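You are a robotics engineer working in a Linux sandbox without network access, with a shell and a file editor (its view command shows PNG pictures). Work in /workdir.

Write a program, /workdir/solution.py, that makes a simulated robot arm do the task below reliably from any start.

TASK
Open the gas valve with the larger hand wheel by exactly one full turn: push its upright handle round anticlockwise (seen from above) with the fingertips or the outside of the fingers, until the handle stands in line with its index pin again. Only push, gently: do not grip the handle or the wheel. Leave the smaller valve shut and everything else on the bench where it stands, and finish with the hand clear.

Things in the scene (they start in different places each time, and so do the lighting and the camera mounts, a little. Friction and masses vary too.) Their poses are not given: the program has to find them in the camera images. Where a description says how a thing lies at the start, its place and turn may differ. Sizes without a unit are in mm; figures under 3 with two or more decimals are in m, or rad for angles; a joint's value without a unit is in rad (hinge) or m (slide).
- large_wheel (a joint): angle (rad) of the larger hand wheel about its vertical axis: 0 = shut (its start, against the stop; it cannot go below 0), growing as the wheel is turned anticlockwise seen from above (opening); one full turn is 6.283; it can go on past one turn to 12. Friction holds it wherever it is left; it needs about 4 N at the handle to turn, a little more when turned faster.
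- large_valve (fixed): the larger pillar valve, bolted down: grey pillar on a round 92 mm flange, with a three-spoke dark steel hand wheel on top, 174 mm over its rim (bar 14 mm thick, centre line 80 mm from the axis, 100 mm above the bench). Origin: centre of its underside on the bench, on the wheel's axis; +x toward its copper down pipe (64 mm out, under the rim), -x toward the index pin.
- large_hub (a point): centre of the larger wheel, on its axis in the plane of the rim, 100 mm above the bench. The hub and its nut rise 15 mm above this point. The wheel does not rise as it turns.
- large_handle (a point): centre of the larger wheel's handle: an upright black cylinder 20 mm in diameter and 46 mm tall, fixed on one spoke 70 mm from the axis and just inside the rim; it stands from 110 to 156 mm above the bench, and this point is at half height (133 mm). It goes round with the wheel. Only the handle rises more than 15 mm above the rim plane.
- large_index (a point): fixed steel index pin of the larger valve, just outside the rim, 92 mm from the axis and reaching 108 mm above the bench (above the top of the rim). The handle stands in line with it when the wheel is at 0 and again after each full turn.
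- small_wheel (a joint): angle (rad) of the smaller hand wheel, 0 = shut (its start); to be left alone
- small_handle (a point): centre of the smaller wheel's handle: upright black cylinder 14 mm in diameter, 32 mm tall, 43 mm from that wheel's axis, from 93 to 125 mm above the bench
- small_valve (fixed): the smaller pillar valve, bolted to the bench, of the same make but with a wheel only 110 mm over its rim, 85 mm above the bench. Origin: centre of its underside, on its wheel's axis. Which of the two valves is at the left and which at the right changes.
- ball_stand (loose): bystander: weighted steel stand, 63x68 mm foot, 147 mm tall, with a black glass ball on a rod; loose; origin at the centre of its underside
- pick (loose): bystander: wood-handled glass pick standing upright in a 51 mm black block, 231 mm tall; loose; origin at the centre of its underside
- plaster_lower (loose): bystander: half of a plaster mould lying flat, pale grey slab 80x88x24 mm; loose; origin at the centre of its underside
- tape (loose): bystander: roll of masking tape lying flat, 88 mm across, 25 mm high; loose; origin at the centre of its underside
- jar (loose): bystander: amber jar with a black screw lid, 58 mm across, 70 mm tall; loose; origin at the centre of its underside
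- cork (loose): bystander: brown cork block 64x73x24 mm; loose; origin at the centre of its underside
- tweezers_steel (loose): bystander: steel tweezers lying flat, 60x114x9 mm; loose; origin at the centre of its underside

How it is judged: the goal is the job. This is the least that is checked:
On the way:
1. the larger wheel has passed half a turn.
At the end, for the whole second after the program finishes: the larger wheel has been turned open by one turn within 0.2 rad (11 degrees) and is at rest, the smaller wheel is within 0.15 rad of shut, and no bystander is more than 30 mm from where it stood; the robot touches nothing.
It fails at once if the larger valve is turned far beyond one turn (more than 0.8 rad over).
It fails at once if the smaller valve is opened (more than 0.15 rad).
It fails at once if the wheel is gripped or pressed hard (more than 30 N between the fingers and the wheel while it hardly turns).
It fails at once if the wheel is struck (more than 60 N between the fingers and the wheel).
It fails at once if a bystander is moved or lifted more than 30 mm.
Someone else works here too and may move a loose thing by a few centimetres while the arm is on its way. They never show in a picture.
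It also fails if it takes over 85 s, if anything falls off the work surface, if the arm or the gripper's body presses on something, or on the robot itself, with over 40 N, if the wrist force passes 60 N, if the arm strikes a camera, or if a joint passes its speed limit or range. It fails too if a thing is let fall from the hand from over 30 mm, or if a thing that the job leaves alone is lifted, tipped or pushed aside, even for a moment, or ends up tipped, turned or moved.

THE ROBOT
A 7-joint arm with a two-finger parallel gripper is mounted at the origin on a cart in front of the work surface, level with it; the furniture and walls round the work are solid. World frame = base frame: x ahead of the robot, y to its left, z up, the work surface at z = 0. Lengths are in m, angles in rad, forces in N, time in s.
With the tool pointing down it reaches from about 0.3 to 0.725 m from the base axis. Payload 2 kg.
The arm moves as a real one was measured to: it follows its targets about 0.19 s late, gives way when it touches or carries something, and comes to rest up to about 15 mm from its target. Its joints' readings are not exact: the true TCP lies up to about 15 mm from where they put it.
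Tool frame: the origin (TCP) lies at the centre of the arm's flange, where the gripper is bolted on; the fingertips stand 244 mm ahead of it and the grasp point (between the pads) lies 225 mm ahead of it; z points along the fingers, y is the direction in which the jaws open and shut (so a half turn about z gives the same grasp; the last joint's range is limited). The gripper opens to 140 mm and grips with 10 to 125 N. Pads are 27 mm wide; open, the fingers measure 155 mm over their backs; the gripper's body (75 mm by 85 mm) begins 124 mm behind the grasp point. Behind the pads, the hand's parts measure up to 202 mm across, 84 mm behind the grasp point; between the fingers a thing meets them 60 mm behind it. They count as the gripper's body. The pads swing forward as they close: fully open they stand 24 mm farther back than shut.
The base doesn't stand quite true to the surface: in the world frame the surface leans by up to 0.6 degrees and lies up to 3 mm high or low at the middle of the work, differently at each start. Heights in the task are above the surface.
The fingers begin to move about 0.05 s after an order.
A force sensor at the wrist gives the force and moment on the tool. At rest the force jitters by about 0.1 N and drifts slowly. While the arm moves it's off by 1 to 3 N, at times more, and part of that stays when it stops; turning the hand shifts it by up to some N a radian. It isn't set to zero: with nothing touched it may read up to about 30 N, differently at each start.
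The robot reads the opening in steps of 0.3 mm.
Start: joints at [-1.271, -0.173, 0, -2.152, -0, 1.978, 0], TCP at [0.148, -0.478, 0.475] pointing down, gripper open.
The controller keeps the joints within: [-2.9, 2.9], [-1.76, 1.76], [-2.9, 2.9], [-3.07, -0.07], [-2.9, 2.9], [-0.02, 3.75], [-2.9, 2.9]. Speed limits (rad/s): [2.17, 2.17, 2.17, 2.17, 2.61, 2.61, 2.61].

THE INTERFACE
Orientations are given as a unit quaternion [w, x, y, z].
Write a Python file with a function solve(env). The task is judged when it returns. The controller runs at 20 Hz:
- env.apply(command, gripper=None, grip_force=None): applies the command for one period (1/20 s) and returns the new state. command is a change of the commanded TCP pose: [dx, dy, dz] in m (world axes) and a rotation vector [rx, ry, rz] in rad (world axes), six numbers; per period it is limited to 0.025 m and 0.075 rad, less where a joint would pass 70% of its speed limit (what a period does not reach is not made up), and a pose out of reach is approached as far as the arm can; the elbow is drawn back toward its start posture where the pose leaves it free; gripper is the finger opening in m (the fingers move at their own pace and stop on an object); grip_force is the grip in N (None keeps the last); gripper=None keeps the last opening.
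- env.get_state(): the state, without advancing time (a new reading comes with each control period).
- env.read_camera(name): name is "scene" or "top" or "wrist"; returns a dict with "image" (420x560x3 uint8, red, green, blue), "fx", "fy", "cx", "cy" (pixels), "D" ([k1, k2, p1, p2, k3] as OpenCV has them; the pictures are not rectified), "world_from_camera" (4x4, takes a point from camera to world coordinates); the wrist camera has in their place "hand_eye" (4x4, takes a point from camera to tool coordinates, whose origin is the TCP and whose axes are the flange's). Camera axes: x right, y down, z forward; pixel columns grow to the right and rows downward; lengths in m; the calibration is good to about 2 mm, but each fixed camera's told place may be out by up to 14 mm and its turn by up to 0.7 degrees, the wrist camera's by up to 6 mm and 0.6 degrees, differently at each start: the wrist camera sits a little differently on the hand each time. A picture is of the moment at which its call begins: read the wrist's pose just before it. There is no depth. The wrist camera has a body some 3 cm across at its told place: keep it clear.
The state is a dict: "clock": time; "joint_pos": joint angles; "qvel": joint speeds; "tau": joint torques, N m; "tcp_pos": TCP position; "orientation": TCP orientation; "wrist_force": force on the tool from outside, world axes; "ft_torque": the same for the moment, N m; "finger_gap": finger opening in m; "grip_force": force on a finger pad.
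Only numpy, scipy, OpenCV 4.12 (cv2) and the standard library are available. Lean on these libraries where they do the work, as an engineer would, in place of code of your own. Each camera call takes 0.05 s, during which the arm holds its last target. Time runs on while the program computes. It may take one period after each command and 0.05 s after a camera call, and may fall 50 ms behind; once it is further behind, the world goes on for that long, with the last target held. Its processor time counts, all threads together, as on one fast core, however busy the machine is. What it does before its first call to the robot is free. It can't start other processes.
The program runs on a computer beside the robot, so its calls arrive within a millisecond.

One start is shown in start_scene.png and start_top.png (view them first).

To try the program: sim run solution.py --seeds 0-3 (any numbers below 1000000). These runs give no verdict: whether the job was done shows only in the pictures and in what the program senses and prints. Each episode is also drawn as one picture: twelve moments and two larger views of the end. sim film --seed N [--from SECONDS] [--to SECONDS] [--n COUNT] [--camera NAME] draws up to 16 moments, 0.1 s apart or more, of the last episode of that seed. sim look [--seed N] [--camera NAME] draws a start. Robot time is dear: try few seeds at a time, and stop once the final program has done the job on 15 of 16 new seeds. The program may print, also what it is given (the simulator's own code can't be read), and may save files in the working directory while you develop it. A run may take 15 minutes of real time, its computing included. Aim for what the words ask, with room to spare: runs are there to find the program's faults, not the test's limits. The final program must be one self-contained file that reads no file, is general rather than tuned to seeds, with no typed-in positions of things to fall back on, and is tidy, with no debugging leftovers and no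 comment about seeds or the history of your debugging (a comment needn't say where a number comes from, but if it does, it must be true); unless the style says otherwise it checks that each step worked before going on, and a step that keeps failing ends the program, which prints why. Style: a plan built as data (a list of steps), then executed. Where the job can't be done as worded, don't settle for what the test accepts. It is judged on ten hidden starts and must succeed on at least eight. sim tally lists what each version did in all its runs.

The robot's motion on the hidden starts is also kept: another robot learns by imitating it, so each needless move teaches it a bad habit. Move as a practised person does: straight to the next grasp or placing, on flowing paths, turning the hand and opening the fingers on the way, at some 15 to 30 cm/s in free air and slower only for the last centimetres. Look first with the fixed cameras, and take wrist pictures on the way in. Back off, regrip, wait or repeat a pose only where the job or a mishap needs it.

View /workdir/start_scene.png

View /workdir/start_top.png

```bash
cd /workdir; ls -la; sim --help; python3 -c "import cv2, scipy; print(cv2.__version__, scipy.__version__)"; nproc
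```

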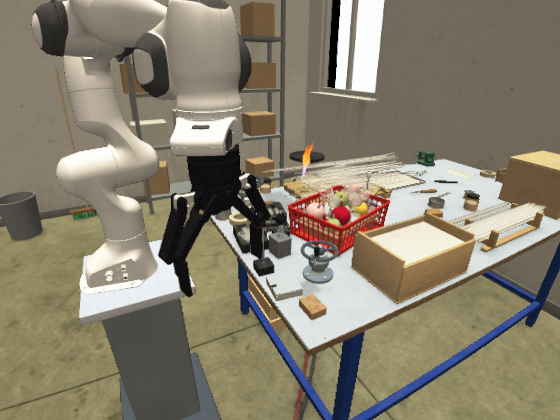

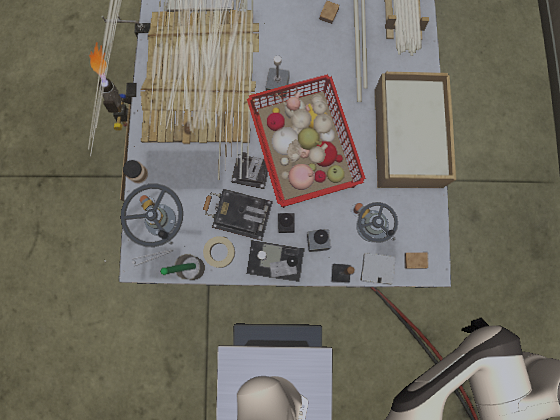

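```text
total 696
drwxr-xr-x  3 agent agent   4096 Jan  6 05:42 .
drwxr-xr-x 23 root  root    4096 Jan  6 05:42 ..
drwxr-xr-x  2 agent agent   4096 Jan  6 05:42 pics
-rw-r--r--  1 agent agent 345449 Jan  1  1970 start_scene.png
-rw-r--r--  1 agent agent 348812 Jan  1  1970 start_top.png
usage: sim [-h] {run,look,film,tally} ...

positional arguments:
  {run,look,film,tally}

options:
  -h, --help            show this help message and exit
4.12.0 1.16.1
4
```

```bash
cd /workdir; sim run --help; sim look --help; sim film --help; for s in 1 2 3 4 5 6; do sim look --seed $s --camera top; done; sim look --seed 1 --camera wrist; sim look --seed 1 --camera scene; ls pics
```

```text
usage: sim run [-h] [--seeds SEEDS] [--film] program

positional arguments:
  program

options:
  -h, --help     show this help message and exit
  --seeds SEEDS
  --film
usage: sim look [-h] [--seed SEED] [--camera CAMERA]

options:
  -h, --help       show this help message and exit
  --seed SEED
  --camera CAMERA
usage: sim film [-h] [--seed SEED] [--from START] [--to STOP] [--n N]
                [--camera CAMERA]

options:
  -h, --help       show this help message and exit
  --seed SEED
  --from START
  --to STOP
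  --n N
  --camera CAMERA
picture: /workdir/pics/look_1.png
picture: /workdir/pics/look_2.png
picture: /workdir/pics/look_3.png
picture: /workdir/pics/look_4.png
picture: /workdir/pics/look_5.png
picture: /workdir/pics/look_6.png
picture: /workdir/pics/look_7.png
picture: /workdir/pics/look_8.png
look_1.png
look_2.png
look_3.png
look_4.png
look_5.png
look_6.png
look_7.png
look_8.png
```

```bash
cd /workdir; python3 -c "
import cv2,numpy as np
im=[cv2.imread(f'pics/look_{i}.png') for i in range(1,9)]
print([i.shape for i in im])
cv2.imwrite('m.png',np.vstack([np.hstack(im[i:i+2]) for i in range(0,8,2)]))"
```

View /workdir/m.png

```text
[(420, 560, 3), (420, 560, 3), (420, 560, 3), (420, 560, 3), (420, 560, 3), (420, 560, 3), (420, 560, 3), (420, 560, 3)]
```

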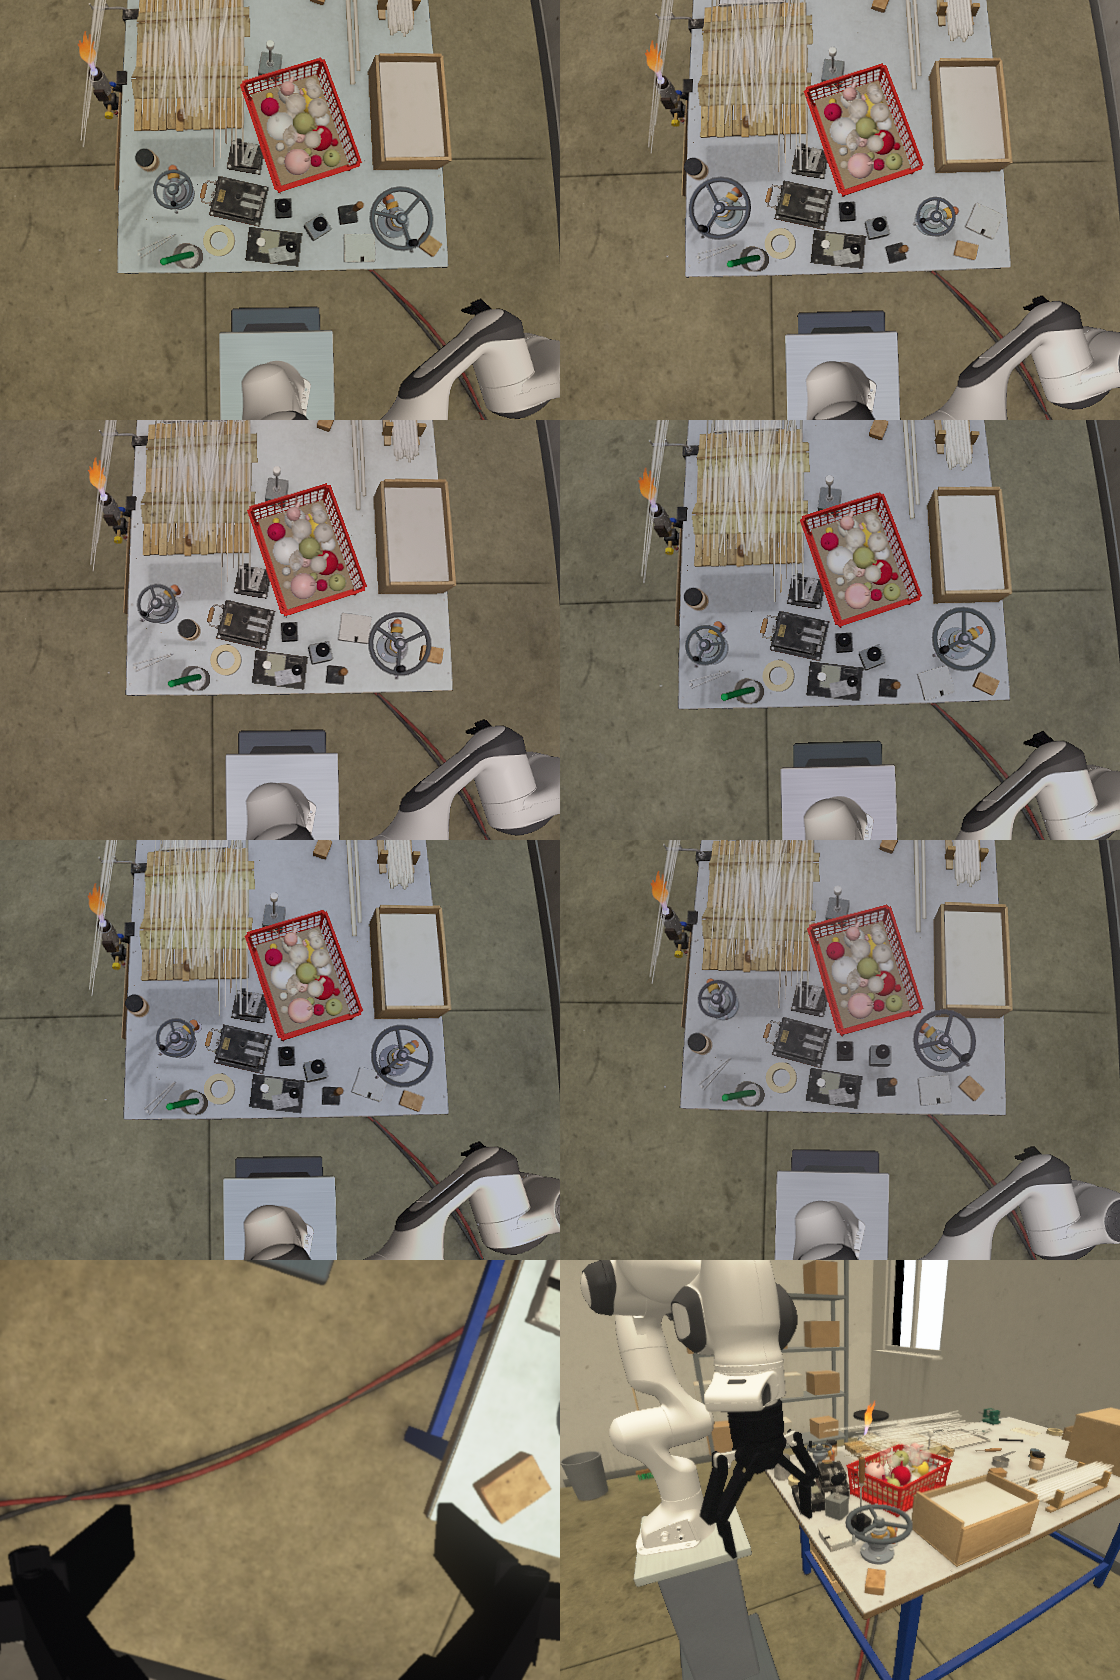

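```bash
cd /workdir; mkdir -p d; cat > probe.py <<'E'
import numpy as np, pickle, time
def solve(env):
    s=env.get_state()
    d={n:env.read_camera(n) for n in ('top','scene','wrist')}
    np.set_printoptions(precision=4,suppress=True)
    print(s)
    for n in d: print(n,{k:v for k,v in d[n].items() if k!='image'})
    d['s']=s
    pickle.dump(d,open('d/p%d.pkl'%(time.time()*1000),'wb'))
E
sim run probe.py --seeds 1-2; ls d; sim tally
```

```text
seed 1: ran (1.45 s)
  peaks (forces smoothed over 0.04 s; joint_speed as a share of its limit): {'wrist_N': 0.06, 'joint_speed': 0.0}
  printed:
    {'clock': 0.0, 'joint_pos': array([-1.271 , -0.1742,  0.0002, -2.151 ,  0.    ,  1.9786, -0.    ]), 'qvel': array([-0.002 , -0.0004,  0.0023,  0.0024,  0.0014,  0.0013,  0.0011]), 'tau': array([  0.1675, -25.1183,   0.0472,  23.7107,   0.6832,   2.4889,
            -0.0362]), 'tcp_pos': array([ 0.1478, -0.4777,  0.4759]), 'orientation': array([ 0.0006,  0.8048, -0.5935,  0.0007]), 'wrist_force': array([  2.0739, -13.3365,  -6.0346]), 'ft_torque': array([ 0.0312, -0.0168,  0.0323]), 'grip_force': 0.0, 'finger_gap': 0.139988}
    top {'fx': 493.6153115977349, 'fy': 493.6153115977349, 'cx': 278.2083388700871, 'cy': 207.53161024470324, 'D': array([-0.1377,  0.    ,  0.    ,  0.    ,  0.    ]), 'world_from_camera': array([[-0.0189, -0.9933,  0.1138,  0.3294],
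           [-0.9998,  0.0188, -0.0019,  0.0066],
           [-0.0002, -0.1138, -0.9935,  1.3967],
           [ 0.    ,  0.    ,  0.    ,  1.    ]])}
    scene {'fx': 315.9091173575756, 'fy': 315.9091173575756, 'cx': 282.4275637715698, 'cy': 208.18245896198408, 'D': array([-0.0704,  0.    ,  0.    ,  0.    ,  0.    ]), 'world_from_camera': array([[ 0.8936, -0.1934,  0.4051,  0.0721],
           [-0.4488, -0.3647,  0.8158, -0.9154],
           [-0.01  , -0.9108, -0.4127,  0.5634],
           [ 0.    ,  0.    ,  0.    ,  1.    ]])}
    wrist {'fx': 458.8158021769602, 'fy': 458.8158021769602, 'cx': 291.4298994739794, 'cy': 206.21845766383626, 'D': array([-0.0891,  0.    ,  0.    ,  0.    ,  0.    ]), 'hand_eye': array([[-0.0001,  0.9767,  0.2148, -0.072 ],
           [-1.    ,  0.0001, -0.0007,  0.0007],
           [-0.0007, -0.2148,  0.9767,  0.0188],
           [ 0.    ,  0.    ,  0.    ,  1.    ]])}
seed 2: ran (1.45 s)
  peaks (forces smoothed over 0.04 s; joint_speed as a share of its limit): {'wrist_N': 0.05, 'joint_speed': 0.0}
  printed:
    {'clock': 0.0, 'joint_pos': array([-1.271 , -0.1742,  0.0003, -2.151 , -0.    ,  1.9786,  0.    ]), 'qvel': array([ 0.0014,  0.0003,  0.0012, -0.0015,  0.0012,  0.0008,  0.0001]), 'tau': array([ -0.1512, -25.0195,  -0.3608,  23.7039,   0.6566,   2.4919,
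            -0.0602]), 'tcp_pos': array([ 0.1478, -0.4777,  0.4759]), 'orientation': array([ 0.0006,  0.8049, -0.5935,  0.0007]), 'wrist_force': array([ -0.5447,  -5.0679, -20.0863]), 'ft_torque': array([ 0.1069, -0.3028,  0.0723]), 'grip_force': 0.0, 'finger_gap': 0.139988}
    top {'fx': 493.6153115977349, 'fy': 493.6153115977349, 'cx': 278.2083388700871, 'cy': 207.53161024470324, 'D': array([-0.1377,  0.    ,  0.    ,  0.    ,  0.    ]), 'world_from_camera': array([[-0.0304, -0.9886,  0.1474,  0.3086],
           [-0.9994,  0.0324,  0.0115, -0.0155],
           [-0.0161, -0.1469, -0.989 ,  1.4322],
           [ 0.    ,  0.    ,  0.    ,  1.    ]])}
    scene {'fx': 315.9091173575756, 'fy': 315.9091173575756, 'cx': 282.4275637715698, 'cy': 208.18245896198408, 'D': array([-0.0704,  0.    ,  0.    ,  0.    ,  0.    ]), 'world_from_camera': array([[ 0.8968, -0.1798,  0.4042,  0.0396],
           [-0.4424, -0.3655,  0.819 , -0.9341],
           [ 0.0005, -0.9133, -0.4073,  0.5572],
           [ 0.    ,  0.    ,  0.    ,  1.    ]])}
    wrist {'fx': 458.8158021769602, 'fy': 458.8158021769602, 'cx': 291.4298994739794, 'cy': 206.21845766383626, 'D': array([-0.0891,  0.    ,  0.    ,  0.    ,  0.    ]), 'hand_eye': array([[-0.0001,  0.9767,  0.2148, -0.072 ],
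           [-1.    ,  0.0001, -0.0007,  0.0007],
           [-0.0007, -0.2148,  0.9767,  0.0188],
           [ 0.    ,  0.    ,  0.    ,  1.    ]])}
2 run
p1799214237774.pkl
p1799214238319.pkl
version 1, probe.py: 2 runs, on seeds 1-2; peak wrist force 0 N, highest fall 0 mm, largest shift of a thing to be left alone 0 mm
The program as it stands hasn't run.
```

```bash
cd /workdir; mkdir -p looks; for s in $(seq 10 49); do p=$(sim look --seed $s --camera top | sed 's/picture: //'); cp $p looks/$s.png; done
cat > t1.py <<'E'
import cv2,numpy as np,pickle,glob
d=pickle.load(open(sorted(glob.glob('d/p*'))[0],'rb'))['top']
def proj(c,P):
    T=c['world_from_camera'];p=(P-T[:3,3])@T[:3,:3];xy=p[...,:2]/p[...,2:]
    r2=(xy**2).sum(-1,keepdims=True);xy=xy*(1+c['D'][0]*r2)
    return (xy*[c['fx'],c['fy']]+[c['cx'],c['cy']]).astype(np.float32)
X,Y=np.meshgrid(np.arange(.66,.22,-.002),np.arange(.48,-.48,-.002),indexing='ij')
m=proj(d,np.stack([X,Y,X*0+.1],-1))
ims=[cv2.remap(cv2.imread(f'looks/{s}.png'),m,None,cv2.INTER_CUBIC) for s in range(10,50)]
for k in range(2):
  cv2.imwrite(f'm{k}.png',np.vstack([np.hstack(ims[i:i+3] if i+3<=40 else ims[-3:]) for i in range(k*21,k*21+21,3)]))
E
python3 t1.py
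```

View /workdir/m0.png

View /workdir/m1.png

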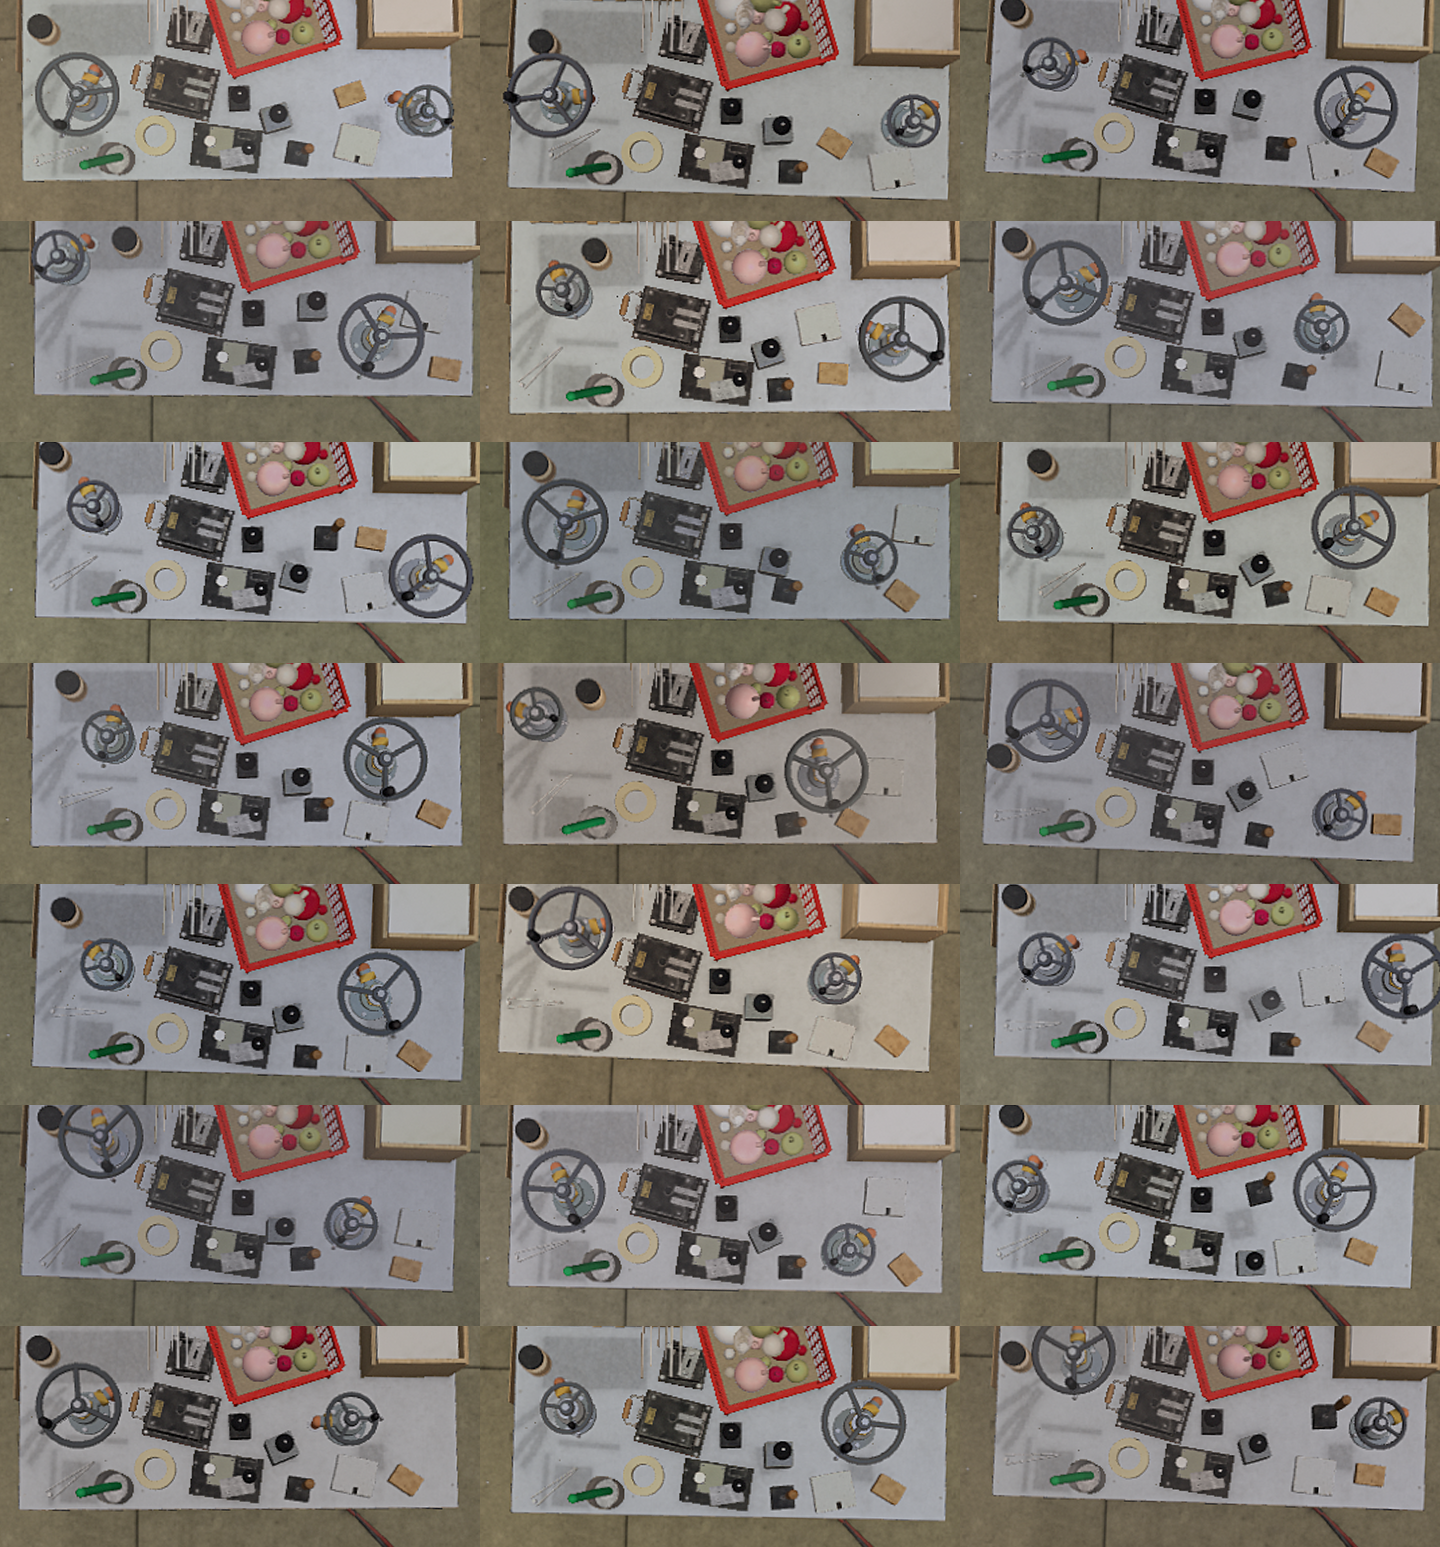

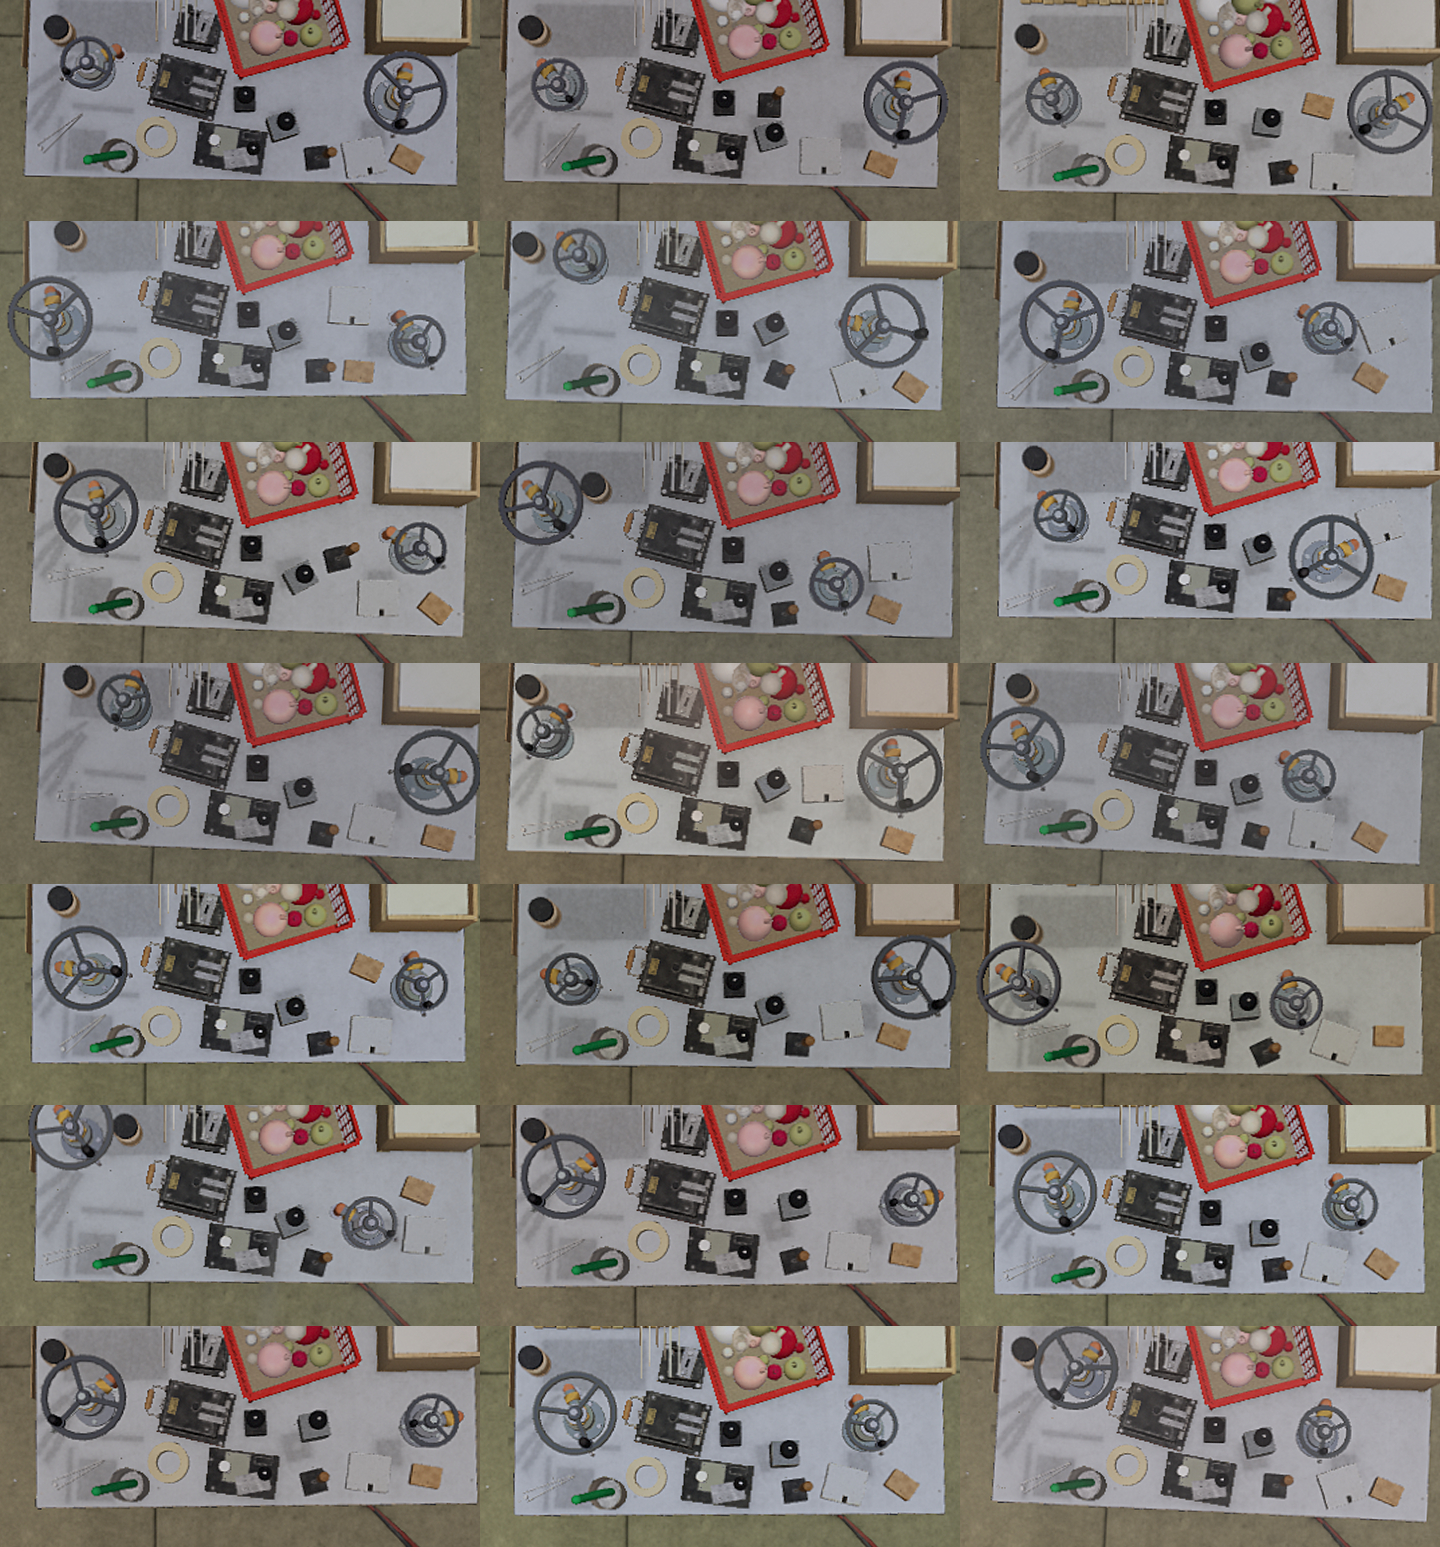

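```bash
cd /workdir; cat > vis.py <<'E'
import cv2, numpy as np
from scipy.ndimage import map_coordinates
RIM_R,RIM_Z,HANDLE_R=0.080,0.100,0.070
class View:
    def __init__(s,shot,pose=None):
        s.pose=shot['world_from_camera'] if pose is None else pose
        s.f=np.array([shot['fx'],shot['fy']]);s.c=np.array([shot['cx'],shot['cy']]);s.D=np.asarray(shot['D'])
        s.image=shot['image']; s.grey=np.log(cv2.cvtColor(s.image,cv2.COLOR_RGB2GRAY).astype(np.float32)+10)
    def project(s,P):
        p=(P-s.pose[:3,3])@s.pose[:3,:3];xy=p[...,:2]/p[...,2:]
        r2=(xy**2).sum(-1,keepdims=True)
        return xy*(1+s.D[0]*r2)*s.f+s.c
    def sample(s,P):
        uv=s.project(P); return map_coordinates(s.grey,[uv[...,1],uv[...,0]],order=1,mode='nearest')
def unit(a): 
    a=np.asarray(a,float);return np.stack([np.cos(a),np.sin(a),0*a],-1)
def find_rim(v,lo,hi,z,step=.002):
    pad=50
    xs=np.arange(lo[0]-pad*step,hi[0]+pad*step,step);ys=np.arange(lo[1]-pad*step,hi[1]+pad*step,step)
    X,Y=np.meshgrid(xs,ys,indexing='ij')
    m=cv2.remap(v.grey,v.project(np.stack([X,Y,X*0+z],-1)).astype(np.float32),None,cv2.INTER_LINEAR,borderMode=cv2.BORDER_REPLICATE)
    def at(r,u):
        i,j=np.rint(pad+r*u[:2]/step).astype(int); return m[i:i+len(xs)-2*pad,j:j+len(ys)-2*pad]
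    sc=0
    for u in unit(np.arange(48)*np.pi/24):
        sc=sc+np.clip(np.minimum(at(.068,u),at(.092,u))-np.maximum(at(.078,u),at(.082,u)),0,.25)/(.25*48)
    i,j=np.unravel_index(sc.argmax(),sc.shape)
    s2=sc.copy();s2[max(0,i-15):i+15,max(0,j-15):j+15]=0
    return np.array([xs[i+pad],ys[j+pad],z]),sc[i,j],s2.max()
def find_handle(v,hub):
    a=np.arange(180)*np.pi/90
    u=unit(a)[:,None];t=unit(a+np.pi/2)[:,None]
    line=hub+u*np.linspace(.025,.06,8)[:,None]
    sp=np.clip(np.minimum(v.sample(line+.011*t),v.sample(line-.011*t))-v.sample(line),-.1,.3).mean(1)
    sp=sp+np.roll(sp,60)+np.roll(sp,120)
    off=np.array([[*(.006*unit(b))[:2],z] for b in np.arange(6)*np.pi/3 for z in(.035,.05)])
    dark=v.sample(hub+HANDLE_R*u+off).mean(1)
    sc=sp-dark+np.median(dark)
    k=sc.argmax();far=np.abs((a-a[k]+np.pi)%(2*np.pi)-np.pi)>.5
    return a[k],sc[k],sc[far].max()
E
cat > t2.py <<'E'
from vis import *
import pickle,glob,time
d=pickle.load(open(sorted(glob.glob('d/p*'))[0],'rb'))['top']
out=[]
for s in range(10,50):
    d['image']=cv2.imread(f'looks/{s}.png')[...,::-1].copy();v=View(d);t=time.time()
    h,a,b=find_rim(v,(.25,-.55),(.75,.55),.1);an,c,e=find_handle(v,h)
    print(s,h.round(3),'%.2f %.2f | %.0f %.2f %.2f'%(a,b,np.degrees(an),c,e),'%.3f'%(time.time()-t))
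    im=cv2.resize(d['image'][...,::-1],None,fx=3,fy=3,interpolation=cv2.INTER_CUBIC);c=(v.project(h)*3+1).astype(int)
    cv2.circle(im,tuple(c),2,(0,0,255),-1);cv2.circle(im,tuple((v.project(h+.07*unit(an)+[0,0,.056])*3+1).astype(int)),2,(0,255,0),-1)
    out.append(im[c[1]-110:c[1]+110,c[0]-110:c[0]+110])
cv2.imwrite('m.png',np.vstack([np.hstack(out[i:i+8]) for i in range(0,40,8)]))
E
python3 t2.py
```

View /workdir/m.png

```text
10 [0.472 0.326 0.1  ] 0.85 0.28 | 162 1.43 0.85 0.048
11 [0.47  0.342 0.1  ] 0.78 0.34 | 96 1.84 0.71 0.043
12 [ 0.446 -0.31   0.1  ] 0.82 0.30 | 138 2.27 0.92 0.036
13 [ 0.43 -0.28  0.1 ] 0.87 0.30 | 154 1.45 0.95 0.035
14 [ 0.426 -0.36   0.1  ] 0.91 0.30 | 238 2.23 1.13 0.035
15 [0.536 0.27  0.1  ] 0.85 0.27 | 132 1.28 0.83 0.052
16 [ 0.392 -0.38   0.1  ] 0.89 0.29 | 124 2.01 0.88 0.043
17 [0.5   0.312 0.1  ] 0.87 0.28 | 168 1.42 0.79 0.044
18 [ 0.49  -0.306  0.1  ] 0.74 0.29 | 122 2.25 1.03 0.043
19 [ 0.468 -0.29   0.1  ] 0.76 0.29 | 176 2.07 0.81 0.042
20 [ 0.444 -0.212  0.1  ] 0.85 0.30 | 184 1.11 0.77 0.044
21 [0.544 0.306 0.1  ] 0.74 0.31 | 114 1.37 1.03 0.043
22 [ 0.44  -0.278  0.1  ] 0.80 0.31 | 196 1.89 0.92 0.041
23 [0.572 0.3   0.1  ] 0.85 0.34 | 108 1.74 0.89 0.045
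24 [ 0.476 -0.41   0.1  ] 0.77 0.33 | 178 1.85 0.70 0.046
25 [0.596 0.28  0.1  ] 0.84 0.31 | 198 1.31 1.11 0.043
26 [0.49  0.314 0.1  ] 0.83 0.30 | 206 1.58 0.86 0.044
27 [ 0.492 -0.268  0.1  ] 0.63 0.35 | 154 2.18 0.86 0.043
28 [0.5   0.324 0.1  ] 0.88 0.33 | 128 1.83 1.10 0.044
29 [ 0.468 -0.286  0.1  ] 0.74 0.33 | 140 2.21 0.90 0.043
30 [0.606 0.254 0.1  ] 0.86 0.29 | 184 1.40 0.87 0.041
31 [ 0.476 -0.33   0.1  ] 0.61 0.34 | 160 2.29 0.89 0.033
32 [ 0.456 -0.37   0.1  ] 0.74 0.31 | 164 2.34 0.79 0.035
33 [ 0.438 -0.378  0.1  ] 0.88 0.32 | 120 2.24 0.99 0.033
34 [0.466 0.38  0.1  ] 0.83 0.26 | 192 1.15 0.68 0.034
35 [ 0.452 -0.326  0.1  ] 0.89 0.27 | 254 1.55 1.02 0.034
36 [0.458 0.276 0.1  ] 0.86 0.27 | 168 1.48 0.85 0.034
37 [0.522 0.288 0.1  ] 0.88 0.37 | 196 2.09 0.84 0.033
38 [0.54  0.358 0.1  ] 0.81 0.28 | 224 1.37 0.77 0.035
39 [ 0.43  -0.262  0.1  ] 0.92 0.31 | 116 1.93 1.04 0.033
40 [ 0.44  -0.394  0.1  ] 0.88 0.31 | 88 1.32 0.89 0.034
41 [ 0.446 -0.358  0.1  ] 0.72 0.29 | 182 1.28 0.69 0.034
42 [0.49  0.356 0.1  ] 0.78 0.28 | 208 1.17 0.68 0.035
43 [0.492 0.31  0.1  ] 0.90 0.35 | 260 1.99 0.96 0.034
44 [ 0.474 -0.388  0.1  ] 0.78 0.30 | 210 1.87 1.04 0.036
45 [0.462 0.362 0.1  ] 0.81 0.31 | 236 2.06 0.86 0.035
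46 [0.616 0.338 0.1  ] 0.69 0.30 | 218 2.20 1.04 0.035
47 [0.518 0.312 0.1  ] 0.79 0.30 | 140 2.34 1.07 0.034
48 [0.486 0.29  0.1  ] 0.89 0.31 | 206 2.13 0.85 0.035
49 [0.578 0.248 0.1  ] 0.75 0.28 | 154 1.38 0.73 0.034
```

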